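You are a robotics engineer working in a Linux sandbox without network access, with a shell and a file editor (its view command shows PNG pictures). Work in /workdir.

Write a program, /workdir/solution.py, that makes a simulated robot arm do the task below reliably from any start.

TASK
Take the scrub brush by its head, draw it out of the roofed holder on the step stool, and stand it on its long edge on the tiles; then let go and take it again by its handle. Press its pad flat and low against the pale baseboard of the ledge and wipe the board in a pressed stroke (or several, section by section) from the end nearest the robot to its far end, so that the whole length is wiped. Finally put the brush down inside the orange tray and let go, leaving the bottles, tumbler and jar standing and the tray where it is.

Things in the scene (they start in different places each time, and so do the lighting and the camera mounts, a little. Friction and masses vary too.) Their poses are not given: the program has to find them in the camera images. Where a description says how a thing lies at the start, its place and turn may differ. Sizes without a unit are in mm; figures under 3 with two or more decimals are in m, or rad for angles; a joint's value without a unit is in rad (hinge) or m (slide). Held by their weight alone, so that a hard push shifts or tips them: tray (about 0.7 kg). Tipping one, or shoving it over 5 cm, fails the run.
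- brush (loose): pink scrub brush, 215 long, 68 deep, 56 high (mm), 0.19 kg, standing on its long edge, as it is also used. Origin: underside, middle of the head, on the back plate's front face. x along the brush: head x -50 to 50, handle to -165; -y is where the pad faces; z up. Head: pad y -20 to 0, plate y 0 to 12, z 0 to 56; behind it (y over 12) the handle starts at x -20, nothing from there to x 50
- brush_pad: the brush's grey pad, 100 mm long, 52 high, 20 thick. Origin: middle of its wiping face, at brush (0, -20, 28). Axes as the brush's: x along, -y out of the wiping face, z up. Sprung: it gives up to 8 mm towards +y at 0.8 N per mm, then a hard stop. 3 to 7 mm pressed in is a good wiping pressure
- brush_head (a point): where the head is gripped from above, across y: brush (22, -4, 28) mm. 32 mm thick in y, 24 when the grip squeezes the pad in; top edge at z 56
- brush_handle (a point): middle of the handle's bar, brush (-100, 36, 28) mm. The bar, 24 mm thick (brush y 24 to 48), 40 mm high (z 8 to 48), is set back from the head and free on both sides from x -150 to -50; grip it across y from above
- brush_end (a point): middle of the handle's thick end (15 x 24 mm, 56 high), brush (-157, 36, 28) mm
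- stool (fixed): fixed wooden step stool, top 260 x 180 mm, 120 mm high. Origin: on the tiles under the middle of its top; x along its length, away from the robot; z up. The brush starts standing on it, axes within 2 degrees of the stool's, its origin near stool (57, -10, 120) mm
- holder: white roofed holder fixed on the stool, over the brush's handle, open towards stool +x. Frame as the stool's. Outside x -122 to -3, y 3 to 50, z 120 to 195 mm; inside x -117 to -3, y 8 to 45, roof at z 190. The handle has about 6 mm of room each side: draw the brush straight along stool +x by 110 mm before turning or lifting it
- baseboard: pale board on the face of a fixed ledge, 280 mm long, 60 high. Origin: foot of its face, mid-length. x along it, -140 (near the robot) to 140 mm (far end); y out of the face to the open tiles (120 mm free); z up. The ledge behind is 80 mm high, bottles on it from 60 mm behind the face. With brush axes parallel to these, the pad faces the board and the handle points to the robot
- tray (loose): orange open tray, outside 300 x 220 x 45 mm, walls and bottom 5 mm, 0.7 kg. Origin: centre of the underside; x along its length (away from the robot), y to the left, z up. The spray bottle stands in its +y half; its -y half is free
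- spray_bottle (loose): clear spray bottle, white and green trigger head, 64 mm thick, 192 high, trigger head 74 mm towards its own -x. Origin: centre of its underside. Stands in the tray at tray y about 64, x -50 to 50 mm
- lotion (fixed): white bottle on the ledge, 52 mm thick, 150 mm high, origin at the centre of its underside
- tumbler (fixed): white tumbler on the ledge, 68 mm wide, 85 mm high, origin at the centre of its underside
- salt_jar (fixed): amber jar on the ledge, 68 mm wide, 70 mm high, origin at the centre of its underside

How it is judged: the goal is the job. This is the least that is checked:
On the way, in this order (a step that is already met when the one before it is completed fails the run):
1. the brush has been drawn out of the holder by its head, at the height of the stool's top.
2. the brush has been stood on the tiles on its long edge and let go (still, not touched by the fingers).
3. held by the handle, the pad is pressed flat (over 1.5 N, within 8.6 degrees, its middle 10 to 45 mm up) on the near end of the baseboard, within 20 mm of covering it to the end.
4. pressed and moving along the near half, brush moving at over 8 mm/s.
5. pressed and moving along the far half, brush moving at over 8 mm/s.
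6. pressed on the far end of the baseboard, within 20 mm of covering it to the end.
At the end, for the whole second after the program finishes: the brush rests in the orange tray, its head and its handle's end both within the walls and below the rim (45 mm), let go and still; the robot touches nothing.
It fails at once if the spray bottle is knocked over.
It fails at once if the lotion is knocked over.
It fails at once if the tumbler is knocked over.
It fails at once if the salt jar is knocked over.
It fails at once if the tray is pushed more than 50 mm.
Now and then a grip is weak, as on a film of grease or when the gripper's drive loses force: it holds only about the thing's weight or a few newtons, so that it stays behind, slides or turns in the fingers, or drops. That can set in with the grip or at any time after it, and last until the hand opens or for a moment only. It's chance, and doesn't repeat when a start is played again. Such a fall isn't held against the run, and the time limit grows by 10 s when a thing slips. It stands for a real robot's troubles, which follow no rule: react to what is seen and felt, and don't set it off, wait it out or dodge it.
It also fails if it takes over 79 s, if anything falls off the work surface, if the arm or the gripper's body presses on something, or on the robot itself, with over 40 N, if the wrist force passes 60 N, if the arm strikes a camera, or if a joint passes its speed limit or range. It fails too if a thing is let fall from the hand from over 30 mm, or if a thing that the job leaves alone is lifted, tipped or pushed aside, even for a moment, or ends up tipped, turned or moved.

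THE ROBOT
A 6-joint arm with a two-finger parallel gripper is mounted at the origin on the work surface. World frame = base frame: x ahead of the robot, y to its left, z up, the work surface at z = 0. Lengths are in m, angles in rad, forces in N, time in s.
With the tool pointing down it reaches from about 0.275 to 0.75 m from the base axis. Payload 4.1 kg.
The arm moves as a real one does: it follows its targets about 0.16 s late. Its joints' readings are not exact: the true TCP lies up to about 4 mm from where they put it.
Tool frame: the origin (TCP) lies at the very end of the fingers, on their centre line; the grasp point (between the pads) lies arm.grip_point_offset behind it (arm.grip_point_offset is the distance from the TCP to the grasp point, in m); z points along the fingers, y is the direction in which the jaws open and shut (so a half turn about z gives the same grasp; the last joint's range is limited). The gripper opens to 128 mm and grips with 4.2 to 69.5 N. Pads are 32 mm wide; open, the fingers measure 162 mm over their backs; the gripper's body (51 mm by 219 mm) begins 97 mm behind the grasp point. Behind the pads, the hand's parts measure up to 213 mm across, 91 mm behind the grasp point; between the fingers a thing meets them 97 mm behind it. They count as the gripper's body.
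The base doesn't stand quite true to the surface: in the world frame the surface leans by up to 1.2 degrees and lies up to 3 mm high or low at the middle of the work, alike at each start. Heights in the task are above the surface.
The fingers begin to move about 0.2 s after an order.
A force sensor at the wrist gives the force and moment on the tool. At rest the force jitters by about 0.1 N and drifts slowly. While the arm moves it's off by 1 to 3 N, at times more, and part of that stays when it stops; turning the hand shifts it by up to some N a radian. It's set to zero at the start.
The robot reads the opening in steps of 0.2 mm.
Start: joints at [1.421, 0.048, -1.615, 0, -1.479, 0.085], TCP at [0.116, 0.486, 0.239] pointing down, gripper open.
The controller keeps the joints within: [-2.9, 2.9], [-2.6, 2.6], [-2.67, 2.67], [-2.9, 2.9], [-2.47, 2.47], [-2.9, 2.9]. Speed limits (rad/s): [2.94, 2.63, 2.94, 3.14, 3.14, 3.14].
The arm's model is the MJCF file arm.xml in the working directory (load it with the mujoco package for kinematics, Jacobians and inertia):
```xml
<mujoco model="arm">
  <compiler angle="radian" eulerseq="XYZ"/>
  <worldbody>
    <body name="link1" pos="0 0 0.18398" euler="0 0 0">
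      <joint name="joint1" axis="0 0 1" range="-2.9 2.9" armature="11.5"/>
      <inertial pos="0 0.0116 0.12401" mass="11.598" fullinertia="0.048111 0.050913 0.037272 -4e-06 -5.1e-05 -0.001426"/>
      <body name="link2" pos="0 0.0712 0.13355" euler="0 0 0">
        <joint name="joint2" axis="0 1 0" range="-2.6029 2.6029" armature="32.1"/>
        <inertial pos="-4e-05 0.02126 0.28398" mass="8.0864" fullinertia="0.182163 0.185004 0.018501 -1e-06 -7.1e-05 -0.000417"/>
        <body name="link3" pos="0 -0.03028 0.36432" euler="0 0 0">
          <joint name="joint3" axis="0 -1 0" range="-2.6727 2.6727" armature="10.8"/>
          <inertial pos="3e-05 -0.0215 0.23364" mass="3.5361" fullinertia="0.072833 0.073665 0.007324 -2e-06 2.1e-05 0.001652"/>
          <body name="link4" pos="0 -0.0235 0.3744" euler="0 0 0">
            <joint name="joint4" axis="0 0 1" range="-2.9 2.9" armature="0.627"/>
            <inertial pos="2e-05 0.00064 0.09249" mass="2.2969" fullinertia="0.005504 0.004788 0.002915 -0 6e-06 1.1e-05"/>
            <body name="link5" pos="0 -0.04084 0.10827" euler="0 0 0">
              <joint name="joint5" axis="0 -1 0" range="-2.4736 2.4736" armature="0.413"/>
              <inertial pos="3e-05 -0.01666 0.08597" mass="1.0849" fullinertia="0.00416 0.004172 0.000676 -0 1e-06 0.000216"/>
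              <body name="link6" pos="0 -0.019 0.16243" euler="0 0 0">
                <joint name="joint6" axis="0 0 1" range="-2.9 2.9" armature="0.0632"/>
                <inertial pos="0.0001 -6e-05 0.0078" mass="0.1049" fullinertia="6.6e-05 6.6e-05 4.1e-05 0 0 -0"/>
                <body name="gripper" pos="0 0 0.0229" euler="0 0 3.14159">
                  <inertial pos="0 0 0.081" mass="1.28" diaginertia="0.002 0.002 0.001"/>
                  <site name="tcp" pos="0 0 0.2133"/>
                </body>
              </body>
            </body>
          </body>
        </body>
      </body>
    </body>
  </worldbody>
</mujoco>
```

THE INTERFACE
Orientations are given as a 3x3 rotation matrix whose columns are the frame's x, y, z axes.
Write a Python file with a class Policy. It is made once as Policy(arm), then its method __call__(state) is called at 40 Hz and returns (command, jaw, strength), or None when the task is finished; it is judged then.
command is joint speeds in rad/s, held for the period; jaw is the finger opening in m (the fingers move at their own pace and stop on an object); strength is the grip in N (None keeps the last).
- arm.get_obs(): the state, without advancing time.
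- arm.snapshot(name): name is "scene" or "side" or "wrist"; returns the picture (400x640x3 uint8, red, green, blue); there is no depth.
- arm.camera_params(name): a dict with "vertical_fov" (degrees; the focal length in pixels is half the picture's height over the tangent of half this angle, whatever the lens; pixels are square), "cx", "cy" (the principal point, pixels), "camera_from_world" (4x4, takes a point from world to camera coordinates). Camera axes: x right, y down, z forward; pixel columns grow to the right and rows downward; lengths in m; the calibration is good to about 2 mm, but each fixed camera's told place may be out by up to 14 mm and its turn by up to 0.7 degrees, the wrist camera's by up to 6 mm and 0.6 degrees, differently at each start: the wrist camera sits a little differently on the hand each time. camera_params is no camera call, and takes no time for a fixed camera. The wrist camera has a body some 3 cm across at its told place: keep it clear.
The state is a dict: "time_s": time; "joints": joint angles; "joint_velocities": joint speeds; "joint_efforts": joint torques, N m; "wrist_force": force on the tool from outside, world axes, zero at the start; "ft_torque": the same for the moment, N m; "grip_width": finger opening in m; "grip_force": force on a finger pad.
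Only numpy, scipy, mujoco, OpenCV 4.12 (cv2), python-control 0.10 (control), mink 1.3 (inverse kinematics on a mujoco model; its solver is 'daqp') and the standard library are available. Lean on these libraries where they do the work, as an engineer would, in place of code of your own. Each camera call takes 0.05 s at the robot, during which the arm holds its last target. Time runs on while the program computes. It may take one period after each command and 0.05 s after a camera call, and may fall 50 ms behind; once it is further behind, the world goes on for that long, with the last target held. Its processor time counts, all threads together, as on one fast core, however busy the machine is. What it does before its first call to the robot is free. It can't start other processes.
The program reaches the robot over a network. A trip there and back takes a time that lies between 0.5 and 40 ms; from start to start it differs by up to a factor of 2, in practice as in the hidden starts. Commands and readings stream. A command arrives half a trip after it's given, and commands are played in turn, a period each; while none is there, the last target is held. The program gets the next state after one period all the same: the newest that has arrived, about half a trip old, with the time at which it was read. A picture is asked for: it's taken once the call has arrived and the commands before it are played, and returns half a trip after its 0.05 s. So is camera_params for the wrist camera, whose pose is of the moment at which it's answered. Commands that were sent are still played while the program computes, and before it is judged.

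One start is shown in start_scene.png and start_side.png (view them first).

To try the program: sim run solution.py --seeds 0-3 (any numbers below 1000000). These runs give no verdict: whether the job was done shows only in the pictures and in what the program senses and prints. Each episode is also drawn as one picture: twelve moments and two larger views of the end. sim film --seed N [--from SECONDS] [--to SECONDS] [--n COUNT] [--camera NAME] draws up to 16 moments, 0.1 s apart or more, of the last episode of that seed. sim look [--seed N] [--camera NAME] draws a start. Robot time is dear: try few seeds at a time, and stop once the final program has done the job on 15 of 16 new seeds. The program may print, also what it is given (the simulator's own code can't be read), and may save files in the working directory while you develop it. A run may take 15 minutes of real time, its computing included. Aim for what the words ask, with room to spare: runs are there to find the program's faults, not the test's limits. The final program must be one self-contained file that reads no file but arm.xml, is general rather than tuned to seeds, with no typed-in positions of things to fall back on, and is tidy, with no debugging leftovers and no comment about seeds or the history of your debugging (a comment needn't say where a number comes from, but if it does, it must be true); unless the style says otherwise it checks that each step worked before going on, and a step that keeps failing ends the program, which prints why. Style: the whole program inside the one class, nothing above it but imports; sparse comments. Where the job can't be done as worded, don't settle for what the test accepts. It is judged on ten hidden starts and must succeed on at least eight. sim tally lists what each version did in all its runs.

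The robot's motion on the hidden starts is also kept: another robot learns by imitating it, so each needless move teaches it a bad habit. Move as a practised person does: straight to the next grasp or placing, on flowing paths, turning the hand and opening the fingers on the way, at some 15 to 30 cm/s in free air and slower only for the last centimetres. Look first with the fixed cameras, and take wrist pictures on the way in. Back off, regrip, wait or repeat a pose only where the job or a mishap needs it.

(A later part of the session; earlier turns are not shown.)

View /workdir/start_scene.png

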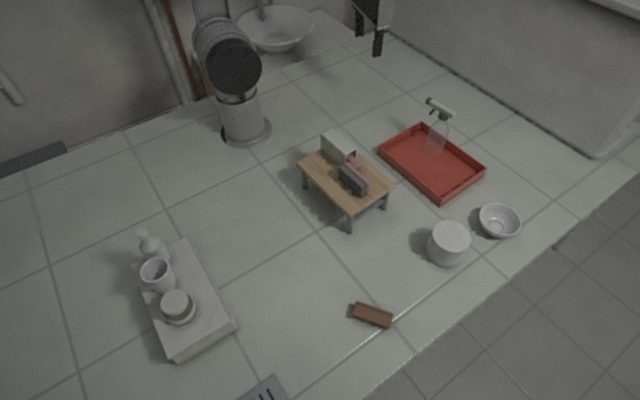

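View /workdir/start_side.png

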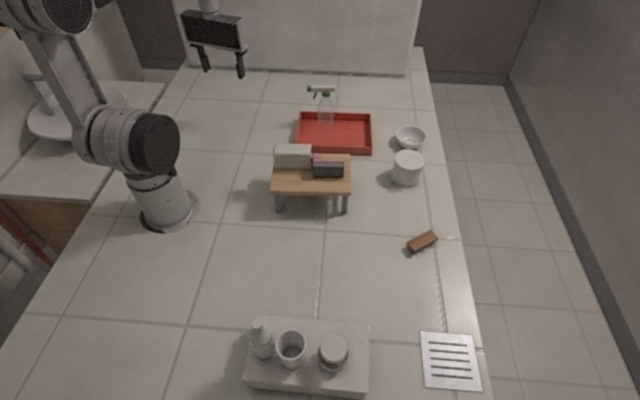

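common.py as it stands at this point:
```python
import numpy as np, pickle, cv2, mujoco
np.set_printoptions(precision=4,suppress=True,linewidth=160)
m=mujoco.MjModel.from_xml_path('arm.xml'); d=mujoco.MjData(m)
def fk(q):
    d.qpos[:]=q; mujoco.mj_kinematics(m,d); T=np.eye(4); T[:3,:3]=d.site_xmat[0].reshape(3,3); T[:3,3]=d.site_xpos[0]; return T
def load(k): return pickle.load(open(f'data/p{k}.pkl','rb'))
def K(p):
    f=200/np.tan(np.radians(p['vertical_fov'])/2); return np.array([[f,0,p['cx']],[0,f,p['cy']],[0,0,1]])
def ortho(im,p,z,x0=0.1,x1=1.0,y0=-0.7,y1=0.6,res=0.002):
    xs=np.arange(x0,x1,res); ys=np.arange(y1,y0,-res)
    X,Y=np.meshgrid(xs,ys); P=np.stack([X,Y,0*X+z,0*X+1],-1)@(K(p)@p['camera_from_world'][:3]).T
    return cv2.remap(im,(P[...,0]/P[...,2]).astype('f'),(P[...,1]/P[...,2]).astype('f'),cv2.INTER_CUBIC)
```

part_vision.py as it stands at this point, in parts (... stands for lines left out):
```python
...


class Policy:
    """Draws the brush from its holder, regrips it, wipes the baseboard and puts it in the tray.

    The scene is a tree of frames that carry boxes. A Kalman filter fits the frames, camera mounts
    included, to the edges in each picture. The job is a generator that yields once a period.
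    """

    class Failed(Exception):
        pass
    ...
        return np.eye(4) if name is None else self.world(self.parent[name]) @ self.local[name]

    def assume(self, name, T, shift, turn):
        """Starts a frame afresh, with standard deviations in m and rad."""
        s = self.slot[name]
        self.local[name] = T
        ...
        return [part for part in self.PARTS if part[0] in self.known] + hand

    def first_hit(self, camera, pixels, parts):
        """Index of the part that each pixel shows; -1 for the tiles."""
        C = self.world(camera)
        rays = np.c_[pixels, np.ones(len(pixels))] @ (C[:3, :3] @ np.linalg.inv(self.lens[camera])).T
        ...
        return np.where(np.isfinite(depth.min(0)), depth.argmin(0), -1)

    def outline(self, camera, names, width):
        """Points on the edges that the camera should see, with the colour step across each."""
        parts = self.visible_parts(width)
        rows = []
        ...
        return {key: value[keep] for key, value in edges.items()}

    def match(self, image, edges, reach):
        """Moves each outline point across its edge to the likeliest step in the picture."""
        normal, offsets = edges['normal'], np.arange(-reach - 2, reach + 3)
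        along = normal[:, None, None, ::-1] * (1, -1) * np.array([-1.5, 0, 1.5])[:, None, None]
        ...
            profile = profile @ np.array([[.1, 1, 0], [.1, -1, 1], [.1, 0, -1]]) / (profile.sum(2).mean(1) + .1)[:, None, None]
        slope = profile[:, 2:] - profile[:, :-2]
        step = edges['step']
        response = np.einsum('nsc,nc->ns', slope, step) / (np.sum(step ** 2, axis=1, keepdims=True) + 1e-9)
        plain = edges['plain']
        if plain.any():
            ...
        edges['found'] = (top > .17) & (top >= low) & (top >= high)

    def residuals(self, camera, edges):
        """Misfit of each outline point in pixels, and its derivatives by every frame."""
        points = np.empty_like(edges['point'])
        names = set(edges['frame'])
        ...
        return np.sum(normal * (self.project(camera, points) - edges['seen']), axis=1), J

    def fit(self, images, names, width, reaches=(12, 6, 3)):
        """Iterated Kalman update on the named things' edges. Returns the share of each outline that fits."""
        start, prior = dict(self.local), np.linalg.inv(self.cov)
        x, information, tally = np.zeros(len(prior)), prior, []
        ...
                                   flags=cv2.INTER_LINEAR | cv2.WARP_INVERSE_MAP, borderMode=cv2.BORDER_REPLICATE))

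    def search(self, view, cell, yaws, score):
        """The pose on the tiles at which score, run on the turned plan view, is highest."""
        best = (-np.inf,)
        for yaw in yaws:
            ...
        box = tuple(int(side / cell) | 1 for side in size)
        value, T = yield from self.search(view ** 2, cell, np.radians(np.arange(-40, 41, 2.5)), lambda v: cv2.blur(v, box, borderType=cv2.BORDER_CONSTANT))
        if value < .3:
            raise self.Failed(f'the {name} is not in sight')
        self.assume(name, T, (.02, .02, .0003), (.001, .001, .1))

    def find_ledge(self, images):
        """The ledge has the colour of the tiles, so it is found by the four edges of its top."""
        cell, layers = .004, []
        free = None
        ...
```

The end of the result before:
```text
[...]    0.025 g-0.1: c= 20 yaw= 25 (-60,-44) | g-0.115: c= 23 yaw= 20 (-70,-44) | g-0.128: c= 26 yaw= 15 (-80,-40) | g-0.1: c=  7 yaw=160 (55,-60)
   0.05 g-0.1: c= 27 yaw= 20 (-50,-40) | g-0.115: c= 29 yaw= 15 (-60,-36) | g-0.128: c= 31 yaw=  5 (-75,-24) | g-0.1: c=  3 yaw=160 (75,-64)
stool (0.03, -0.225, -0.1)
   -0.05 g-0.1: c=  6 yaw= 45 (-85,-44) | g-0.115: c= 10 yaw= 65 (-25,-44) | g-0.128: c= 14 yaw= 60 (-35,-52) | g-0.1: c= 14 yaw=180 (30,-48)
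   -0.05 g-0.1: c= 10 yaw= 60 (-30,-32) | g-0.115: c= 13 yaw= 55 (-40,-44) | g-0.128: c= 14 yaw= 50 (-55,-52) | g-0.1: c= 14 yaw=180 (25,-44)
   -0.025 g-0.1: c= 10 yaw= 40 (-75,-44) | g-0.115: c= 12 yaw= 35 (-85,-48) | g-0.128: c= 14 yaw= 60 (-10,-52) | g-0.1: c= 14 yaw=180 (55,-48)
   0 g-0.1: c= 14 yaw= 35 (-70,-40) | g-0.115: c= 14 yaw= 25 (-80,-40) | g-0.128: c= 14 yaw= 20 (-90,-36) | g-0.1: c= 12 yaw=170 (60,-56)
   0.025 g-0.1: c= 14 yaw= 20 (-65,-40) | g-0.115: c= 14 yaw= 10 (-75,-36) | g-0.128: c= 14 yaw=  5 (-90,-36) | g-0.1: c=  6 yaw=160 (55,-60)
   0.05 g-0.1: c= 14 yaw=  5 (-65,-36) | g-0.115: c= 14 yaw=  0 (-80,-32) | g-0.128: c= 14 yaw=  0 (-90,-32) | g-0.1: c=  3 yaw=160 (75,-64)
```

```bash
cd /workdir; python - <<'E'
from common import *
log,pics=pickle.load(open('data/explore.pkl','rb'))
t=np.array([l[0]['time_s'] for l in log]); M=np.array([l[0]['ft_torque'] for l in log]); F=np.array([l[0]['wrist_force'] for l in log])
V=[];Z=[];W=[]
for l in log:
    T=fk(l[0]['joints']); mujoco.mj_comPos(m,d); J=np.zeros((6,6)); mujoco.mj_jac(m,d,J[:3],J[3:],T[:3,3]-.1*T[:3,2],7); v=J@l[0]['joint_velocities']; V.append(v[:3]); W.append(v[3:]); Z.append(-T[:3,2])
V=np.array(V);Z=np.array(Z)
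ok=np.ones(len(t),bool)
for i in np.where(np.diff(t)>.03)[0]: ok[i:i+5]=0
ok[:5]=0
A=np.vstack([np.zeros(3),np.diff(V,axis=0)/np.diff(t)[:,None]])
for lags in ([0],[1],[0,1],[0,1,2]):
    X=np.stack([np.cross(Z,[0,0,9.81])]+[np.cross(Z,np.roll(A,k,0)) for k in lags]+[np.tile(e,(len(t),1)) for e in np.eye(3)],-1)
    c=np.linalg.lstsq(X[ok].reshape(-1,X.shape[-1]),M[ok].ravel(),rcond=None)[0]; r=M-X@c
    print(lags,c,r[ok].std(0),abs(r[ok]).max(0))
# step response of the arm
q=np.array([l[0]['joints'] for l in log]); qc=np.array([l[1] for l in log])
i0=np.searchsorted(t,15.9)
dq=np.diff(q,axis=0); dc=np.diff(qc,axis=0)
for j in range(3):
  X=np.stack([np.roll(dc[:,j],k) for k in range(14)],1); idx=[i for i in range(14,len(dq)) if np.diff(t)[i-14:i+1].max()<.03]
  print(j,np.linalg.solve(X[idx].T@X[idx]+1e-7*np.eye(14),X[idx].T@dq[idx,j]).round(2))
E
```

```text
[0] [ 0.1294  0.1284 -0.0031  0.0092  0.    ] [0.0084 0.0091 0.0069] [0.0367 0.047  0.0237]
[1] [ 0.1298  0.1197 -0.0025  0.0094  0.    ] [0.016  0.0159 0.0069] [0.1641 0.1386 0.0221]
[0, 1] [ 0.1294  0.138  -0.01   -0.0031  0.0091  0.    ] [0.0084 0.009  0.007 ] [0.0326 0.0396 0.0239]
[0, 1, 2] [ 0.1295  0.1222  0.0374 -0.0334 -0.0032  0.0091  0.    ] [0.0076 0.0087 0.0069] [0.0285 0.0386 0.0236]
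0 [ 0.12 -0.08 -0.02  0.04  0.01 -0.01  0.03  0.12  0.25  0.27  0.13  0.1   0.18 -0.15]
1 [ 0.79 -0.51 -0.55 -0.2   0.08  0.24  0.32  0.23  0.05 -0.01  0.19  0.57  0.6  -0.79]
2 [ 0.34 -0.21 -0.24 -0.11 -0.    0.08  0.19  0.32  0.39  0.29  0.08 -0.16 -0.26  0.28]
```

```bash
cd /workdir; cat > solution.py <<'E'
import itertools
from collections import deque

import cv2
import mink
import mujoco
import numpy as np
from scipy.interpolate import CubicHermiteSpline
from scipy.spatial import ConvexHull
from scipy.spatial.transform import Rotation


class Policy:
    """Draws the brush from its holder, regrips it, wipes the baseboard and puts it in the tray.

    The scene is a tree of frames that carry boxes. A Kalman filter fits the frames, camera mounts
    included, to the edges in each picture. The job is a generator that queues waypoints and yields
    once a period. The hand frame is the tool frame turned over, so that its z points up.
    """

    class Failed(Exception):
        """The job can't go on."""

    class Slipped(Exception):
        """The brush isn't where the job needs it; it has to be found and taken again."""

    DT = .025
    PARENTS = {'cell': None, 'hand': None, 'wrist': 'hand', 'scene': 'cell', 'side': 'cell', 'floor': 'cell',
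               'stool': 'floor', 'tray': 'floor', 'ledge': 'floor', 'bottle': 'tray', 'brush': 'floor'}
    # Against the tiles: a tenth of the log brightness, red minus green, green minus blue.
    COLOURS = {'tile': (0, 0, 0), 'pale': (0, 0, 0), 'white': (0, -.005, 0), 'wood': (-.005, .045, .048),
               'red': (-.02, .2, .02), 'pink': (-.02, .065, -.004), 'grey': (-.06, .008, -.01),
               'black': (-.11, 0, 0), 'mixed': (np.nan,) * 3}
    # Boxes are x, y and z ranges in mm. What the cameras see, by frame and colour:
    PARTS = [('stool', 'wood', -130, 130, -90, 90, 107, 120),
             ('stool', 'white', -122, -3, 3, 50, 120, 195),
             ('tray', 'red', -150, 150, -110, 110, 0, 5),
             ('tray', 'red', -150, 150, -110, -105, 0, 45),
             ('tray', 'red', -150, 150, 105, 110, 0, 45),
             ('tray', 'red', -150, -145, -110, 110, 0, 45),
             ('tray', 'red', 145, 150, -110, 110, 0, 45),
             ('bottle', 'mixed', -32, 32, -32, 32, 0, 150),
             ('bottle', 'mixed', -75, 34, -16, 16, 150, 197),
             ('ledge', 'pale', -145, 145, -168, -12, 0, 80),
             ('ledge', 'mixed', -135, 110, -140, -70, 80, 165),
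             ('brush', 'grey', -50, 50, -20, 1, 2, 54),
             ('brush', 'pink', -50, 50, 1, 12, 0, 56),
             ('brush', 'pink', -50, -20, 12, 48, 8, 48),
             ('brush', 'pink', -150, -50, 24, 48, 8, 48),
             ('brush', 'pink', -165, -150, 24, 48, 0, 56)]
    # What has to be kept clear of:
    SOLIDS = {'stool': [(-130, 130, -90, 90, 105, 120), (-122, -3, 3, 50, 120, 195),
                        (-123, -100, -85, 85, 0, 105), (100, 123, -85, 85, 0, 105)],
              'tray': [(-150, 150, -110, -105, 0, 45), (-150, 150, 105, 110, 0, 45),
                       (-150, -145, -110, 110, 0, 45), (145, 150, -110, 110, 0, 45)],
              'bottle': [(-34, 34, -34, 34, 0, 122), (-28, 28, -28, 28, 120, 150), (-77, 36, -18, 18, 145, 197)],
              'ledge': [(-145, 145, -168, -12, 0, 80), (-140, 140, -12, 0, 0, 60), (-145, 125, -150, -66, 80, 230)],
              'brush': [(-50, 50, -20, 12, 0, 56), (-50, -20, 12, 48, 8, 48), (-165, -50, 24, 48, 0, 56)]}
    SCENERY = ('stool', 'tray', 'bottle', 'ledge')

    FAST, SLOW, TURN = .25, .1, 1.2
    GRIP, THICK, OPEN = 60., .024, .056
    GRIP_HEIGHT = .026                      # of the fingertips above the brush's underside
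    WEIGHT, BALANCE = 1.86, (-.04, .014, .028)
    LEVER = .235                            # from the force sensor down to the fingertips
    PAD_RATE, PRESS = 800., .005
    STROKE, WIPE_LIFT = .096, .005          # the pad's middle runs from -STROKE to STROKE

    def __init__(self, arm):
        cv2.setNumThreads(1)
        self.arm = arm
        self.model = mujoco.MjModel.from_xml_path('arm.xml')
        self.data = mujoco.MjData(self.model)
        self.joints = mink.Configuration(self.model)
        self.reach = mink.FrameTask('tcp', 'site', position_cost=1., orientation_cost=.3)
        self.limits = [mink.ConfigurationLimit(self.model, min_distance_from_limits=.02)]
        self.upright = self.pose(roll=np.pi)
        self.parent = dict(self.PARENTS)
        self.slot = {name: slice(6 * i, 6 * i + 6) for i, name in enumerate(self.parent)}
        self.local = {name: np.eye(4) for name in self.parent}
        self.cov = np.eye(6 * len(self.parent)) * 1e-10
        self.known, self.lens, self.white = {'hand'}, {}, {}
        self.window = np.hanning(16)[1:-1] / np.hanning(16).sum()
        self.route, self.hurry = deque(), 0
        self.state, self.velocity, self.loads = None, np.zeros(3), deque(maxlen=8)
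        self.jaw, self.grasp, self.weighing = None, None, False
        self.job = self.run()

    def __call__(self, state):
        self.sense(state)
        if next(self.job, 'done') == 'done':
            return None
        return self.drive(), self.jaw, self.GRIP

    # ---- frames and clearances

    @staticmethod
    def pose(x=0., y=0., z=0., yaw=0., pitch=0., roll=0.):
        (ca, cb, cc), (sa, sb, sc) = np.cos([yaw, pitch, roll]), np.sin([yaw, pitch, roll])
        return np.array([[ca * cb, ca * sb * sc - sa * cc, ca * sb * cc + sa * sc, x],
                         [sa * cb, sa * sb * sc + ca * cc, sa * sb * cc - ca * sc, y],
                         [-sb, cb * sc, cb * cc, z], [0, 0, 0, 1]])

    @staticmethod
    def numbers(T):
        """The inverse of pose, with the yaw within half a turn of the arm's direction."""
        azimuth = np.arctan2(T[1, 3], T[0, 3])
        yaw = azimuth + (np.arctan2(T[1, 0], T[0, 0]) - azimuth + np.pi) % (2 * np.pi) - np.pi
        return np.r_[T[:3, 3], yaw, -np.arcsin(np.clip(T[2, 0], -1, 1)), np.arctan2(T[2, 1], T[2, 2])]

    @staticmethod
    def apply(T, points):
        return np.asarray(points) @ T[:3, :3].T + T[:3, 3]

    @staticmethod
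    def shifted(T, xs=(0,), ys=(0,), zs=(0,)):
        """Copies of a pose, moved over a grid."""
        grid = np.stack(np.meshgrid(xs, ys, zs, indexing='ij'), -1).reshape(-1, 3)
        copies = np.repeat(T[None], len(grid), axis=0)
        copies[:, :3, 3] += grid
        return copies

    def chain(self, name):
        return [] if name is None else self.chain(self.parent[name]) + [name]

    def world(self, name):
        return np.eye(4) if name is None else self.world(self.parent[name]) @ self.local[name]

    def within(self, frame, T):
        return np.linalg.inv(self.world(frame)) @ T

    def assume(self, name, T, shift, turn):
        """Starts a frame afresh, with standard deviations in m and rad."""
        s = self.slot[name]
        self.local[name] = T
        self.cov[s, :] = self.cov[:, s] = 0
        self.loosen(name, shift, turn)
        self.known.add(name)

    def loosen(self, name, shift, turn):
        self.cov[self.slot[name], self.slot[name]] += np.diag(np.r_[np.ones(3) * shift, np.ones(3) * turn] ** 2)

    def hand_boxes(self, width):
        w = width * 500
        return [(-16, 16, w, w + 17, 0, 103), (-16, 16, -w - 17, -w, 0, 103), (-26, 26, -110, 110, 102, 200),
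                (25, 92, -42, -8, 176, 212), (-55, 55, -55, 55, 200, 420)]

    def gaps(self, poses, boxes, names=SCENERY):
        """For each pose of the boxes, their least distance to the named things, along separating faces."""
        boxes = np.reshape(boxes, (-1, 3, 2)) / 1000
        half, least = np.ptp(boxes, axis=2) / 2, np.ones(len(poses))
        for name in names:
            solids = np.reshape(self.SOLIDS[name], (-1, 3, 2)) / 1000
            size, T = np.ptp(solids, axis=2) / 2, self.within(name, poses)
            R = T[:, :3, :3]
            apart = (boxes.mean(2) @ R.transpose(0, 2, 1) + T[:, None, :3, 3])[:, :, None] - solids.mean(2)
            theirs = abs(apart) - size - (half @ abs(R).transpose(0, 2, 1))[:, :, None]
            ours = abs(apart @ R[:, None]) - half[:, None] - (size @ abs(R))[:, None]
            x, y, z = np.moveaxis(np.maximum(theirs, ours), -1, 0)
            least = np.minimum(least, np.maximum(np.maximum(x, y), z).min((1, 2)))
        return least

    def clearance(self, hands, width, grasp, names=SCENERY):
        """Of the hand and the brush it holds; with no grasp, the brush is one more thing in the way."""
        if grasp is None:
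            return self.gaps(hands, self.hand_boxes(width), names + ('brush',))
        return np.minimum(self.gaps(hands, self.hand_boxes(width), names),
                          self.gaps(hands @ np.linalg.inv(grasp), self.SOLIDS['brush'], names))

    @staticmethod
    def reachable(hands):
        radius = np.hypot(*(hands[:, :2, 3] + .4 * hands[:, :2, 2]).T)
        return (radius > .29) & (radius < .77)

    # ---- vision

    def add_camera(self, name, base):
        params = self.arm.camera_params(name)
        f = 200 / np.tan(np.radians(params['vertical_fov']) / 2)
        self.lens[name] = np.array([[f, 0, params['cx'] - .5], [0, f, params['cy'] - .5], [0, 0, 1]])
        spread = (.003, .005) if name == 'wrist' else (.007, .006)
        self.assume(name, np.linalg.inv(params['camera_from_world'] @ base), *spread)

    def picture(self, camera):
        """A snapshot, scaled so that the tiles are white. The hand frame is set to its moment."""
        before, image = self.state, self.arm.snapshot(camera)
        self.sense(self.arm.get_obs())
        t, q, speed = ([s[key] for s in (before, self.state)] for key in ('time_s', 'joints', 'joint_velocities'))
        hand = self.fk(CubicHermiteSpline(t, q, speed)(max(t[0], t[1] - .05)))
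        travelled = np.linalg.norm(hand[:3, 3] - self.local['hand'][:3, 3])
        self.loosen('cell', .003 * np.sqrt(travelled), .003 * np.sqrt(travelled))
        self.assume('hand', hand, .0005 + .005 * np.linalg.norm(self.velocity), .0015)
        pixels = image[:300:6, ::6].reshape(-1, 3).astype(np.float32) + 1
        white = self.white.setdefault(camera, np.median(pixels, axis=0))
        ratio = pixels / white
        tiles = pixels[np.ptp(ratio, axis=1) < .08 * ratio.mean(1)]
        return cv2.transform(image.astype(np.float32), np.diag(1 / (tiles.mean(0) if len(tiles) > 300 else white)))

    @staticmethod
    def features(rgb):
        r, g, b = np.moveaxis(np.maximum(rgb, .01), -1, 0)
        total = r + g + b + .1
        return np.stack([.1 * np.log(total / 3), (r - g) / total, (g - b) / total], axis=-1)

    def project(self, camera, points):
        p = self.apply(np.linalg.inv(self.world(camera)), points) @ self.lens[camera].T
        return p[..., :2] / np.maximum(p[..., 2:], 1e-3)

    @staticmethod
    def sample(image, pixels):
        flat = pixels.reshape(len(pixels), -1, 2).astype(np.float32)
        values = cv2.remap(image, flat, None, cv2.INTER_LINEAR, borderMode=cv2.BORDER_REPLICATE)
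        return values.reshape(pixels.shape[:-1] + image.shape[2:])

    def visible_parts(self):
        w = self.state['grip_width'] * 500
        hand = [('black', -16, 16, w, w + 17, 0, 45), ('black', -16, 16, -w - 17, -w, 0, 45),
                ('mixed', -19, 19, w - 2, w + 22, 35, 110), ('mixed', -19, 19, -w - 22, 2 - w, 35, 110),
                ('mixed', -28, 26, -115, 115, 102, 190), ('mixed', -60, 20, -60, 60, 190, 600)]
        return [part for part in self.PARTS if part[0] in self.known] + [('hand', *part) for part in hand]

    def first_hit(self, camera, pixels, parts):
        """Index of the part that each pixel shows; -1 for the tiles."""
        C = self.world(camera)
        rays = np.c_[pixels, np.ones(len(pixels))] @ (C[:3, :3] @ np.linalg.inv(self.lens[camera])).T
        frames = {name: np.linalg.inv(self.world(name)) for name in {part[0] for part in parts}}
        views = {name: (self.apply(T, C[:3, 3])[:, None], 1 / (T[:3, :3] @ rays.T + 1e-12))
                 for name, T in frames.items()}
        depth = np.empty((len(parts), len(rays)))
        for i, (name, _, *box) in enumerate(parts):
            eye, slope = views[name]
            box = np.reshape(box, (3, 2)) / 1000 - eye
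            a, b = box[:, :1] * slope, box[:, 1:] * slope
            near, far = np.minimum(a, b).max(0), np.maximum(a, b).min(0)
            depth[i] = np.where((near < far) & (near > 0), near, np.inf)
        return np.where(np.isfinite(depth.min(0)), depth.argmin(0), -1)

    def outline(self, camera, names):
        """Points on the edges that the camera should see, with the colour step across each."""
        parts, rows = self.visible_parts(), []
        for i, (name, colour, *box) in enumerate(parts):
            if name not in names or colour == 'mixed':
                continue
            box = np.reshape(box, (3, 2)) / 1000
            eye = self.within(name, self.world(camera))[:3, 3]
            facing = np.c_[eye < box[:, 0], eye > box[:, 1]]
            spacing = .012 if camera != 'wrist' else .002 if name == 'hand' else .007
            for (a, b, c), u, v in itertools.product(((0, 1, 2), (1, 0, 2), (2, 0, 1)), (0, 1), (0, 1)):
                wanted = (c, v) == (2, 1) if colour == 'pale' else facing[b, u] != facing[c, v]
                if wanted and (name != 'hand' or (b, u) == (0, 1)):
                    count = max(1, int((box[a, 1] - box[a, 0]) / spacing))
                    row = np.zeros((count, 11))
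                    row[:, a] = box[a, 0] + (np.arange(count) + .5) / count * (box[a, 1] - box[a, 0])
                    row[:, b], row[:, c], row[:, 3 + a] = box[b, u], box[c, v], .001
                    row[:, 6:] = *box.mean(1), i, len(rows)
                    rows.append(row)
        rows = np.vstack(rows)
        part, edge = rows[:, 9:].astype(int).T
        frame = np.array([p[0] for p in parts])[part]
        points = np.stack([rows[:, :3], rows[:, :3] + rows[:, 3:6], rows[:, 6:9]])
        for name in names:
            points[:, frame == name] = self.apply(self.world(name), points[:, frame == name])
        at, ahead, middle = self.project(camera, points)
        normal = (ahead - at)[:, ::-1] * (1, -1)
        normal /= np.linalg.norm(normal, axis=1, keepdims=True) + 1e-9
        normal *= np.sign(np.sum(normal * (at - middle), axis=1, keepdims=True))
        inner, outer = self.first_hit(camera, np.vstack([at - .7 * normal, at + 2 * normal]), parts).reshape(2, -1)
        colours = np.array([self.COLOURS[p[1]] for p in parts] + [self.COLOURS['tile']])
        step, crease = colours[outer] - colours[part], outer == part
        keep = ((inner == part) & np.all((at > 8) & (at < (632, 392)), axis=1)
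                & np.where(frame == 'ledge', crease | (outer < 0), np.linalg.norm(step, axis=1) > .03))
        edges = dict(point=rows[:, :3], frame=frame, edge=edge, at=at, normal=normal, step=step, crease=crease)
        return {key: value[keep] for key, value in edges.items()}

    def match(self, image, edges, reach):
        """Moves each outline point across its edge to the likeliest step in the picture."""
        normal, offsets = edges['normal'][:, None, None], np.arange(-reach - 2, reach + 3)
        along = normal[..., ::-1] * (1, -1) * np.array([-1.5, 0, 1.5])[:, None, None]
        profile = self.sample(image, edges['at'][:, None, None] + along + normal * offsets[:, None]).mean(1)
        if reach > 3:
            profile = self.features(profile)
        else:  # a linear scale puts a blurred edge where it really is
            level = profile.sum(2).mean(1)[:, None, None] + .1
            profile = profile @ np.array([[.1, 1, 0], [.1, -1, 1], [.1, 0, -1]]) / level
        slope, step = profile[:, 2:] - profile[:, :-2], edges['step']
        response = np.einsum('nsc,nc->ns', slope, step) / (np.sum(step ** 2, axis=1, keepdims=True) + 1e-9)
        faint = edges['frame'] == 'ledge'
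        if faint.any():  # averaged along the edge; the ledge's top is brighter than its sides
            order, edge = np.arange(faint.sum()), edges['edge'][faint]
            near = (edge[:, None] == edge) & (abs(order[:, None] - order) <= 3)
            smooth = np.tensordot(near / near.sum(1, keepdims=True), slope[faint], 1) / .016
            response[faint] = np.where(edges['crease'][faint, None], -smooth[..., 0], np.linalg.norm(smooth, axis=2))
        peaks = (response[:, 1:-1] >= response[:, :-2]) & (response[:, 1:-1] >= response[:, 2:])
        best = np.argmax(peaks * response[:, 1:-1] * np.exp(-(offsets[2:-2] / reach) ** 2), axis=1)
        low, top, high = (response[np.arange(len(best)), best + k] for k in range(3))
        shift = offsets[2:-2][best] + np.clip(.5 * (low - high) / (low - 2 * top + high - 1e-9), -.5, .5)
        edges['seen'] = edges['at'] + edges['normal'] * shift[:, None]
        edges['found'] = (top > .17) & (top >= low) & (top >= high)

    def residuals(self, camera, edges):
        """Misfit of each outline point in pixels, and its derivatives by every frame."""
        groups = [(name, edges['frame'] == name, 1) for name in np.unique(edges['frame'])]
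        points = np.empty_like(edges['point'])
        for name, rows, _ in groups:
            points[rows] = self.apply(self.world(name), edges['point'][rows])
        C, normal = self.world(camera), edges['normal']
        p = (points - C[:3, 3]) @ C[:3, :3]
        slope = np.c_[normal, -np.sum(normal * p[:, :2], axis=1) / p[:, 2]] / p[:, 2:] * self.lens[camera][0, 0]
        slope = slope @ C[:3, :3].T
        moment, J = np.cross(points, slope), np.zeros((len(points), len(self.cov)))
        for name, rows, sign in groups + [(camera, slice(None), -1)]:
            for link in self.chain(name):
                T = self.world(link)
                x, y, z = T[:3, 3]
                turn = moment[rows] - slope[rows] @ np.array([[0, z, -y], [-z, 0, x], [y, -x, 0]])
                J[rows, self.slot[link]] += sign * np.c_[slope[rows] @ T[:3, :3], turn @ T[:3, :3]]
        return np.sum(normal * (self.project(camera, points) - edges['seen']), axis=1), J

    def fit(self, images, names, reaches):
        """Iterated Kalman update on the named things' edges. Returns the share of each outline that fits."""
        start, prior = dict(self.local), np.linalg.inv(self.cov)
        x = np.zeros(len(prior))
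        for reach in reaches:
            outlines = {camera: self.outline(camera, names) for camera in images}
            outlines = {camera: edges for camera, edges in outlines.items() if len(edges['at'])}
            for camera, edges in outlines.items():
                self.match(images[camera], edges, reach)
            for scale in (reach / 2, reach / 3, reach / 4):
                information, pull, fits = prior.copy(), -prior @ x, {name: [] for name in names}
                for camera, edges in outlines.items():
                    r, J = self.residuals(camera, edges)
                    variance = .5 + .15 * np.bincount(edges['edge'])[edges['edge']]  # one edge's points err together
                    weight = edges['found'] / (1 + (r / scale) ** 2) ** 2 / variance
                    information += J.T @ (J * weight[:, None])
                    pull -= J.T @ (weight * r)
                    for name in names:
                        fits[name] += list((edges['found'] & (abs(r) < 2))[edges['frame'] == name])
                x += np.linalg.solve(information, pull)
                for name, s in self.slot.items():
                    self.local[name] = start[name] @ self.pose(*x[s][:3], *x[s][:2:-1])
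        self.cov = np.linalg.inv(information)
        return {name: sum(good) / max(10, len(good)) for name, good in fits.items()}

    def plan_view(self, camera, image, height, cell):
        """Features as seen from above over the arm's reach, and the floor position of the first pixel."""
        corner = np.array([-.05, -.7])
        ground = self.within(camera, self.world('floor') @ self.pose(*corner, height))[:3, [0, 1, 3]]
        view = cv2.warpPerspective(image, self.lens[camera] @ ground * (cell, cell, 1), (int(1.1 / cell), int(1.4 / cell)),
                                   flags=cv2.INTER_LINEAR | cv2.WARP_INVERSE_MAP, borderMode=cv2.BORDER_REPLICATE)
        return self.features(view), corner

    def search(self, name, view, corner, cell, degrees, score, least):
        """The pose on the tiles at which score, run on the turned plan view, is highest."""
        found = []
        for angle in degrees:
            M = cv2.getRotationMatrix2D((view.shape[1] / 2, view.shape[0] / 2), -float(angle), 1)
            turned = cv2.warpAffine(view, M, view.shape[1::-1], flags=cv2.INTER_LINEAR | cv2.WARP_INVERSE_MAP)
            _, value, _, pixel = cv2.minMaxLoc(score(turned))
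            found.append((value, *(M @ (*pixel, 1) * cell + corner), 0, np.radians(angle)))
        if max(found)[0] < least:
            raise self.Failed(f'the {name} is not in sight')
        return self.pose(*max(found)[1:])

    def find_coloured(self, images, name, height, size, mask):
        cell = .005
        views, corners = zip(*(self.plan_view(camera, image, height, cell) for camera, image in images.items()))
        votes = np.mean([mask(view[..., 1], view[..., 2]) for view in views], axis=0, dtype=np.float32) ** 2
        box = tuple(int(side / cell) | 1 for side in size)
        T = self.search(name, votes, corners[0], cell, range(-40, 41, 2),
                        lambda view: cv2.blur(view, box, borderType=cv2.BORDER_CONSTANT), .3)
        self.assume(name, T, (.02, .02, .0003), (.001, .001, .1))

    def find_ledge(self, images):
        """The ledge has the colour of the tiles, so it is found by the four edges of its top."""
        cell = .004
        views, corners = zip(*(self.plan_view(camera, image, .08, cell) for camera, image in images.items()))
        layers = [cv2.medianBlur(layer, 5) for view in views for layer in cv2.split(view)]  # wipes out the grout
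        y, x = np.indices(layers[0].shape) * cell + corners[0][::-1, None, None]
        free = np.hypot(x, y) < .8
        for name in ('stool', 'tray'):
            free &= np.hypot(x - self.local[name][0, 3], y - self.local[name][1, 3]) > .17

        def steps(view, order, run):
            slope = cv2.blur(cv2.Sobel(view, -1, *order), run)
            size = cv2.sqrt(cv2.transform(slope * slope, np.repeat(np.eye(2, 3), 3, axis=1)[:, :7]))
            return cv2.dilate(cv2.transform(size / (size + .025), np.ones((1, 2))), np.ones(np.add(order[::-1], 1)))

        def score(view):
            long, short = steps(view, (0, 1), (17, 1)), steps(view, (1, 0), (1, 13))
            long = long[:, 9:-63] + long[:, 27:-45] + long[:, 45:-27] + long[:, 63:-9]
            short = short[7:-32] + short[20:-19] + short[32:-7]
            total = long[:-39] + long[39:] + short[:, :-72] + short[:, 72:]
            return np.pad(total / 28, ((20, 19), (36, 36))) * view[..., 6]

        T = self.search('ledge', cv2.merge(layers + [np.float32(free)]), corners[0], cell, range(-20, 21, 2), score, .35)
        self.assume('ledge', T @ self.pose(0, .09), (.02, .02, .0003), (.001, .001, .1))

    def find_bottle(self, images):
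        """By the green of its collar and nozzle."""
        poses = np.vstack([self.shifted(self.pose(0, .064, 0, yaw), np.arange(-.07, .071, .003), (-.006, -.003, 0, .003, .006))
                           for yaw in np.arange(-.4, .41, .05)])
        points = (self.world('tray') @ poses @ np.array([(0, 0, .163, 1), (-.068, 0, .19, 1)]).T)[:, :3].transpose(0, 2, 1)
        score = 0
        for camera, image in images.items():
            colour = self.features(cv2.GaussianBlur(image, (0, 0), 1.5))
            score += self.sample(colour[..., 2] - colour[..., 1], self.project(camera, points)).sum(1)
        if score.max() < .04:
            raise self.Failed('the spray bottle is not in sight')
        self.assume('bottle', poses[score.argmax()], 1e-4, 1e-4)

    def survey(self):
        self.assume('floor', np.eye(4), (1e-5, 1e-5, .008), (.012, .012, 1e-5))
        self.local['hand'] = self.hand
        for camera in ('scene', 'side', 'wrist'):
            self.add_camera(camera, self.hand if camera == 'wrist' else np.eye(4))
        self.fit({'wrist': self.picture('wrist')}, ['hand'], (12, 6, 3))
        images = {camera: self.picture(camera) for camera in ('scene', 'side')}
        self.find_coloured(images, 'stool', .12, (.26, .18), lambda rg, gb: (gb > .022) & (rg > .015) & (rg < .075))
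        self.find_coloured(images, 'tray', .04, (.3, .22), lambda rg, gb: (rg > .06) & (gb < .25 * rg))
        self.parent['brush'] = 'stool'
        self.assume('brush', self.pose(.057, -.01, .12), (.005, .004, .0003), (.001, .001, .025))
        loose = self.cov.copy()
        self.fit(images, ['stool', 'tray'], (8, 6, 4))
        self.find_bottle(images)
        self.cov = loose
        self.find_ledge(images)
        for name, share in self.fit(images, ['stool', 'tray', 'ledge', 'brush'], (4, 3, 3)).items():
            if share < .4:
                raise self.Failed(f'the {name} does not look as it should')

    def look(self, names, reaches=(10, 5, 3)):
        """A wrist picture on the move; the targets run ahead to bridge the pause that it causes."""
        self.hurry = 3
        yield from self.wait(2 * self.DT)
        image = self.picture('wrist')
        for name in {'stool', 'tray', 'ledge'} & set(names):
            self.loosen(name, (.0007, .0007, 0), (0, 0, .002))
        return self.fit({'wrist': image}, names, reaches)

    # ---- motion and touch

    def fk(self, q):
        self.data.qpos[:] = q
        mujoco.mj_kinematics(self.model, self.data)
        T = np.eye(4)
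        T[:3, :3], T[:3, 3] = self.data.site_xmat[0].reshape(3, 3), self.data.site_xpos[0]
        return T @ self.upright

    def sense(self, state):
        """Keeps the last force and moment readings in hand axes, less the hand's own weight and inertia."""
        elapsed = state['time_s'] - self.state['time_s'] if self.state else self.DT
        self.state, self.hand = state, self.fk(state['joints'])
        mujoco.mj_comPos(self.model, self.data)
        J, up = np.zeros((3, 6)), self.hand[:3, 2]
        mujoco.mj_jac(self.model, self.data, J, None, self.hand[:3, 3] + .1 * up, self.model.site_bodyid[0])
        velocity = J @ state['joint_velocities']
        if 0 < elapsed < 2 * self.DT:
            acceleration = (velocity - self.velocity) / elapsed + (0, 0, 9.81)
            moment = state['ft_torque'] - (.129 if self.grasp is None else .172) * np.cross(up, acceleration)
            self.loads.append((np.array([state['wrist_force'], moment]) @ self.hand[:3, :3]).ravel())
        self.velocity = velocity

    def load(self, count):
        return np.mean(list(self.loads)[-count:], axis=0)

    def drive(self):
        """Runs a point along the route; the arm follows that point's smoothed trail."""
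        for _ in range(2 if self.hurry else 1):
            point, time = self.trail[-1], self.DT
            while self.route and time > 0:
                goal, speed = self.route[0]
                step = self.numbers(goal()) - point
                needed = max(np.linalg.norm(step[:3]) / speed, np.linalg.norm(step[3:]) / self.TURN, 1e-6)
                point, time = point + step * min(1, time / needed), time - needed
                if time >= 0:
                    self.route.popleft()
            self.trail.append(point)
        self.hurry = max(0, self.hurry - 1)
        self.reach.set_target(mink.SE3.from_matrix(self.pose(*self.window @ self.trail) @ self.upright))
        before = self.joints.q
        for _ in range(2):
            self.joints.integrate_inplace(mink.solve_ik(self.joints, [self.reach], 1., 'daqp', 1e-6, limits=self.limits), 1.)
        command = (self.joints.q - before) / self.DT
        command /= max(1, abs(command).max() / 2.3)
        self.joints.update(before + command * self.DT)
        return command

    def at(self, frame, T, rise=0.):
        """A goal for the hand that follows the frame as later pictures correct it."""
        def goal():
            hand = self.world(frame) @ T
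            hand[:3, 3] += rise * self.world('floor')[:3, 2]
            return hand
        return goal

    def go(self, goal, speed):
        self.route.append((goal, speed))

    def here(self):
        """Where the queued route ends."""
        return self.route[-1][0]() if self.route else self.pose(*self.trail[-1])

    def halt(self, at=None):
        """Drops the route. The arm eases to a stop, or is sent straight to the given pose."""
        self.route.clear()
        if at is not None:
            self.trail = deque([self.numbers(at)] * len(self.window), maxlen=len(self.window))

    def travel(self, goal, width, cruise=0., margin=.02):
        """Queues the shortest way to the goal that passes over what is in between."""
        start, end = self.numbers(self.here()), self.numbers(goal())
        length = max(np.linalg.norm((end - start)[:2]), .2 * abs(end - start)[3:].max(), .01)
        s = np.linspace(0, 1, int(length / .015) + 4)
        line = np.array([self.pose(*start + (end - start) * u) for u in s])
        rises = np.arange(0, .3, .01)
        room = self.clearance(np.vstack([self.shifted(T, zs=rises) for T in line]), width, self.grasp).reshape(len(s), -1)
        need = np.minimum(margin, np.minimum(room[0, 0] + .25 * length * s, room[-1, 0] + .25 * length * (1 - s)) - .001)
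        rise = np.max((room < need[:, None]) * (rises + .02), axis=1)
        rise = np.maximum(rise, (cruise - line[:, 2, 3]) * (length * np.minimum(s, 1 - s) > .06))
        if rise.max() > 0:
            height = line[:, 2, 3] + cv2.dilate(rise[None], np.ones((1, 3)))[0]
            points = np.vstack([np.c_[s, height], [(0, -1), (1, -1)]])
            for i in sorted(ConvexHull(points).vertices)[:-2]:
                via = line[i].copy()
                via[2, 3] = height[i]
                self.go(lambda via=via, u=s[i]: self.pose(*self.numbers(via) + u * (self.numbers(goal()) - end)), self.FAST)
        self.go(goal, self.FAST)

    def distance(self, goal):
        return np.linalg.norm(goal()[:3, 3] - self.hand[:3, 3])

    def until(self, done, seconds=10.):
        """Lets the arm run, and keeps watch on the grip and the wrist force."""
        end = self.state['time_s'] + seconds
        while not done() and self.state['time_s'] < end:
            yield
            self.watch()
        return done()

    def wait(self, seconds):
        yield from self.until(lambda: False, seconds - .001)

    def arrive(self, seconds):
        """Waits for the route to end, and then for some of the smoothing and the arm's lag."""
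        yield from self.until(lambda: not self.route)
        yield from self.wait(seconds)

    def watch(self):
        if np.linalg.norm(self.load(2)[:3]) > 35:
            raise self.Failed('the hand has run into something')
        if self.grasp is not None and abs(self.state['grip_width'] - self.THICK) > .005:
            raise self.Slipped('the fingers have lost their hold')
        if self.weighing:
            arm = self.apply(np.linalg.inv(self.grasp), self.BALANCE)
            if abs(self.load(6)[4] - self.tare[4] - self.WEIGHT * arm[0]) > .07:
                raise self.Slipped('the brush no longer hangs level in the hand')

    # ---- choices

    def head_grasp(self):
        return self.pose(.02, 0, self.GRIP_HEIGHT)

    def handle_grasp(self, x):
        return self.pose(x, .036, self.GRIP_HEIGHT)

    def on_board(self, x, depth):
        """The brush's pose in the ledge frame with its pad pressed in by depth."""
        return self.pose(x, .02 - depth, self.WIPE_LIFT)

    def free_stroke(self, grasp):
        """The ends of the longest stroke that the stool leaves room for, and the least room in it."""
        xs = np.linspace(-self.STROKE, self.STROKE, 65)
        hands = self.world('ledge') @ self.shifted(self.on_board(0, self.PRESS), xs) @ grasp
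        room = self.clearance(hands, self.THICK, grasp, ('stool', 'tray'))
        free = room > .001
        return (xs[free][0], xs[free][-1], room[free].min()) if free.any() else (0, 0, 0)

    def tray_place(self, grasp, degrees):
        """The brush's pose in the tray, turned as little as leaves the hand clear of the spray bottle."""
        best = (-np.inf,)
        for angle in degrees:
            middle = self.pose(0, 0, .005, np.radians(angle)) @ self.pose(.057, -.02)
            poses = self.shifted(middle, np.arange(-.048, .049, .006), np.arange(-.064, .017, .005))
            poses = poses[self.gaps(self.world('tray') @ poses, self.SOLIDS['brush'], ('tray',)) > .003]
            if len(poses):
                hands = self.world('tray') @ poses @ grasp
                room = self.clearance(hands, self.THICK + .014, grasp, ('stool', 'tray', 'bottle')) - ~self.reachable(hands)
                i = room.argmax()
                best = max(best, (min(room[i], .018) - 3e-5 * abs(angle), room[i], poses[i]), key=lambda b: b[0])
        return best[1:]

    def choose_grasp(self):
        """Where along the handle to grip, for room along the board and in the tray."""
        def merit(x):
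            first, last, room = self.free_stroke(self.handle_grasp(x))
            spare = self.tray_place(self.handle_grasp(x), range(0, 70, 10))[0]
            return 10 * (last - first) + min(room, .01) + min(spare, .016) - .03 * abs(x + .1)
        return self.handle_grasp(max((-.075, -.1, -.124), key=merit))

    def standing_place(self):
        """The brush's pose in the ledge frame: free tiles on the way to the board's near end."""
        poses = np.vstack([self.shifted(self.pose(yaw=yaw), np.arange(-.32, .05, .015), np.arange(.035, .2, .012))
                           for yaw in (0, -.4, .4)])
        brushes = self.world('ledge') @ poses
        room = self.clearance(brushes @ self.head_grasp(), self.OPEN, self.head_grasp())
        room = np.minimum(room, self.gaps(brushes @ self.handle, self.hand_boxes(self.OPEN)))
        usable = self.reachable(brushes @ self.handle) & self.reachable(brushes @ self.head_grasp()) & (room > .004)
        if not usable.any():
            raise self.Failed('there is no free place on the tiles')
        way = (np.linalg.norm(poses[:, :2, 3] - self.on_board(-self.STROKE, 0)[:2, 3], axis=1) + .2 * abs(poses[:, 1, 0])
               + .3 * np.linalg.norm(brushes[:, :2, 3] - self.hand[:2, 3], axis=1))
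        return poses[np.argmin(way - 15 * np.minimum(room, .018) + 10 * ~usable)]

    # ---- the job

    def take(self, grasp, offset=0., far=False):
        """Comes in from above, correcting by wrist pictures, and closes on the brush."""
        names, opened = ['stool', 'tray', 'ledge', 'brush'], grasp @ self.pose(0, offset)
        above = self.at('brush', opened, .05)
        self.jaw = self.OPEN
        self.travel(above, self.OPEN)
        self.go(self.at('brush', opened), self.SLOW)
        if far:
            yield from self.until(lambda: self.distance(above) < .25)
            yield from self.look(names, (18, 10, 5, 3))
        yield from self.until(lambda: self.distance(above) < .06)
        if (yield from self.look(names, (14, 7, 3)))['brush'] < .45:
            raise self.Slipped('the brush is not where it was expected')
        yield from self.arrive(.25)
        self.jaw = 0.
        yield from self.wait(.2)
        self.tare = self.load(4)
        self.go(self.at('brush', grasp), .02)
        closed = yield from self.until(lambda: self.state['grip_force'] > self.GRIP / 2, 1.)
        x, _, z, _, pitch, _ = self.numbers(self.within('brush', self.hand))
        self.grasp = self.pose(x, grasp[1, 3], z, 0, pitch)
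        self.parent['brush'] = 'hand'
        self.assume('brush', np.linalg.inv(self.grasp), .001, .005)
        if not closed:
            raise self.Slipped('the fingers do not grip firmly')

    def set_down(self, frame, T):
        """Lowers the brush until it is felt to stand."""
        near = self.at(frame, T @ self.grasp, .008)
        self.go(near, self.SLOW)
        self.go(self.at(frame, T @ self.grasp, -.008), .015)
        yield from self.until(lambda: self.distance(near) < .004 or not self.route)
        self.weighing, free = False, self.load(8)
        touched = yield from self.until(lambda: self.load(2)[2] - free[2] > 3, 2.)
        self.halt(self.hand)
        if not touched:
            raise self.Slipped('the brush has not touched down')

    def let_go(self, width):
        rest = self.within('floor', self.hand @ np.linalg.inv(self.grasp))
        self.grasp, self.weighing, self.jaw = None, False, width
        self.parent['brush'] = 'floor'
        self.assume('brush', rest, (.004, .004, .001), (.005, .005, .04))
        yield from self.until(lambda: self.state['grip_width'] > width - .008, 1.)

    def draw_out(self):
        yield from self.take(self.head_grasp(), -.003, far=True)
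        x = self.within('stool', self.hand @ np.linalg.inv(self.grasp))[0, 3]
        self.go(self.at('stool', self.pose(x + .002, -.0095, .124) @ self.grasp), .03)
        self.go(self.at('stool', self.pose(.178, -.0095, .124) @ self.grasp), .12)
        yield from self.wait(.6)
        self.weighing = True

    def stand(self):
        self.travel(self.at('ledge', self.place @ self.grasp, .03), self.THICK)
        yield from self.set_down('ledge', self.place)
        yield from self.let_go(self.OPEN)
        self.go(self.at(None, self.here(), .04), .15)

    def wipe(self):
        first, last, _ = self.free_stroke(self.grasp)
        if last <= first:
            return first, last
        self.go(self.at(None, self.here(), self.WIPE_LIFT), .04)
        standoff = self.at('ledge', self.on_board(first, -.004) @ self.grasp)
        self.travel(standoff, self.THICK, margin=.003)
        yield from self.wait(.6)
        self.weighing = True
        yield from self.until(lambda: self.distance(standoff) < .02)
        self.weighing, free = False, self.load(8)
        lever = self.LEVER + self.grasp[2, 3] - .028

        def pressed():
            return (self.load(3)[3] - free[3]) / lever / self.PAD_RATE

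        self.go(self.at('ledge', self.on_board(first, .012) @ self.grasp), .006)
        if not (yield from self.until(lambda: pressed() > self.PRESS - .002, 4.)):
            raise self.Slipped('the pad has not met the board')
        self.halt()
        x, face = first, None
        while x < last or self.distance(self.at(None, self.here())) > .004:
            depth = .02 - self.within('ledge', self.hand @ np.linalg.inv(self.grasp))[1, 3]
            felt = depth - pressed()
            face = felt if face is None else face + .15 * (felt - face)
            x = min(last, x + .08 * self.DT)
            self.halt()
            self.go(self.at('ledge', self.on_board(x, face + self.PRESS) @ self.grasp), self.FAST)
            yield from self.wait(self.DT)
        self.go(self.at('ledge', self.on_board(last, face - .006) @ self.grasp), .05)
        return first, last

    def stow(self):
        room, place = self.tray_place(self.grasp, range(-10, 70, 5))
        above = self.at('tray', place @ self.grasp, .065)
        self.go(self.at(None, self.here(), .02), self.SLOW)
        self.travel(above, self.THICK, cruise=.15)
        yield from self.wait(.9)
        self.weighing = True
        yield from self.until(lambda: self.distance(above) < .1)
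        yield from self.look(['stool', 'tray'])
        yield from self.set_down('tray', place)
        yield from self.let_go(self.THICK + .014)
        self.go(self.at(None, self.here(), .1), .15)
        yield from self.arrive(.3)
        print('tray', room, self.numbers(place), (yield from self.look(['tray', 'brush'])), self.numbers(self.within('tray', self.world('brush'))))

    def run(self):
        self.joints.update(self.state['joints'])
        self.halt(self.hand)
        self.jaw = self.state['grip_width']
        try:
            self.survey()
            self.handle = self.choose_grasp()
            self.place = self.standing_place()
            yield from self.draw_out()
            yield from self.stand()
            yield from self.take(self.handle)
            print((yield from self.wipe()))
            yield from self.stow()
        except (self.Failed, self.Slipped) as reason:
            print(f'Stopped: {reason}.')
E
cat > hooks.py <<'E'


import pickle, time, os
_Base = Policy
class Policy(_Base):
    TAG = '@TAG@'
    def __init__(s, arm):
        s.log=[]; s.fits=[]; s.ev=[]; s.raw=[]
        class A:
            def snapshot(_, n):
                im=arm.snapshot(n); s.raw.append((n,s.state['time_s'],im)); return im
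            def camera_params(_, n):
                p=arm.camera_params(n); s.params[n]=p; return p
            def get_obs(_): return arm.get_obs()
        s.params={}
        super().__init__(A())
    def note(s,*a):
        m=f"{s.state['time_s']:.2f} "+' '.join(str(x) for x in a); s.ev.append(m); print(m)
    def mm(s,T):
        n=s.numbers(T); return np.r_[n[:3]*1000,np.degrees(n[3:])].round(1).tolist()
    def fit(s,images,names,reaches):
        r=super().fit(images,names,reaches)
        s.fits.append((s.state['time_s'],{c:(len([x for x in s.raw])-1-[x[0] for x in s.raw][::-1].index(c),s.outline(c,names)['at']) for c in images},r,{n:s.world(n) for n in s.parent}))
        return r
    def __call__(s, st):
        t=time.process_time()
        try: out=super().__call__(st)
        except Exception:
            import traceback; print(traceback.format_exc()); out=None
        s.log.append(dict(st=st,hand=s.hand,load=s.loads[-1],cmd=s.pose(*s.window@s.trail),jaw=s.jaw,cpu=time.process_time()-t,grasp=s.grasp,weigh=s.weighing,ledge=s.world('ledge')))
        if out is None:
            k=len([f for f in os.listdir('data') if f.startswith('r')])
            pickle.dump(dict(log=s.log,fits=s.fits,raw=s.raw,params=s.params,ev=s.ev),open(f'data/r{k}.pkl','wb')); print('log',k)
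        return s.tamper(out)
    def tamper(s,out): return out
    def survey(s):
        super().survey(); s.note('survey',{n:s.mm(s.local[n])[:2]+s.mm(s.local[n])[3:4] for n in ('stool','tray','ledge','bottle')})
    def standing_place(s,*a):
        p=super().standing_place(*a); s.note('place',s.mm(p),'handle',s.handle[0,3],'stroke',np.round(s.free_stroke(s.handle),3)); return p
    def take(s,*a,**k):
        yield from super().take(*a,**k); s.note('took',s.mm(s.grasp),'w',round(s.state['grip_width'],4))
    def let_go(s,*a,**k):
        s.note('let go at',s.mm(s.within('floor',s.hand@np.linalg.inv(s.grasp))) if s.grasp is not None else None); yield from super().let_go(*a,**k)
E
cat > mk.sh <<'E'
#!/bin/bash
cat solution.py hooks.py $1 > dev.py
E
chmod +x mk.sh; cat > offline.py <<'E'
from common import *
import time,sys
from solution import Policy
class Arm:
    "replays one start and follows the commands exactly, for checking plans"
    def __init__(s,D): s.D=D; s.st=dict(D['st'])
    def snapshot(s,n): s.st=dict(s.st,time_s=s.st['time_s']+.08); return s.D[n][0]
    def camera_params(s,n): return s.D[n][1]
    def get_obs(s): return s.st
def mm(p,T): n=p.numbers(T); return np.r_[n[:3]*1000,np.degrees(n[3:])].round(0)
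def start(D):
    p=Policy(Arm(D)); p.sense(D['st']); p.joints.update(D['st']['joints']); p.halt(p.hand); p.survey(); return p
if __name__=='__main__':
  for k in range(16):
    t=time.time(); p=start(load(k)); t1=time.time(); p.handle=p.choose_grasp(); t2=time.time(); pl=p.standing_place(); t3=time.time()
    r,T=p.tray_place(p.handle,range(-10,70,5))
    print(k,'ledge',mm(p,p.local['ledge'])[[0,1,3]],'bottle',mm(p,p.local['bottle'])[[0,1,3]],'gx',p.handle[0,3],'stroke',np.round(p.free_stroke(p.handle),3),'place',mm(p,pl)[[0,1,3]],'tray',round(r*1000),mm(p,T)[[0,1,3]],np.diff([t,t1,t2,t3,time.time()]).round(2))
E
OMP_NUM_THREADS=1 python offline.py
```

```text
Traceback (most recent call last):
  File "/workdir/offline.py", line 15, in <module>
    t=time.time(); p=start(load(k)); t1=time.time(); p.handle=p.choose_grasp(); t2=time.time(); pl=p.standing_place(); t3=time.time()
                                                                                                   ~~~~~~~~~~~~~~~~^^
  File "/workdir/solution.py", line 609, in standing_place
    raise self.Failed('there is no free place on the tiles')
solution.Policy.Failed: there is no free place on the tiles
```

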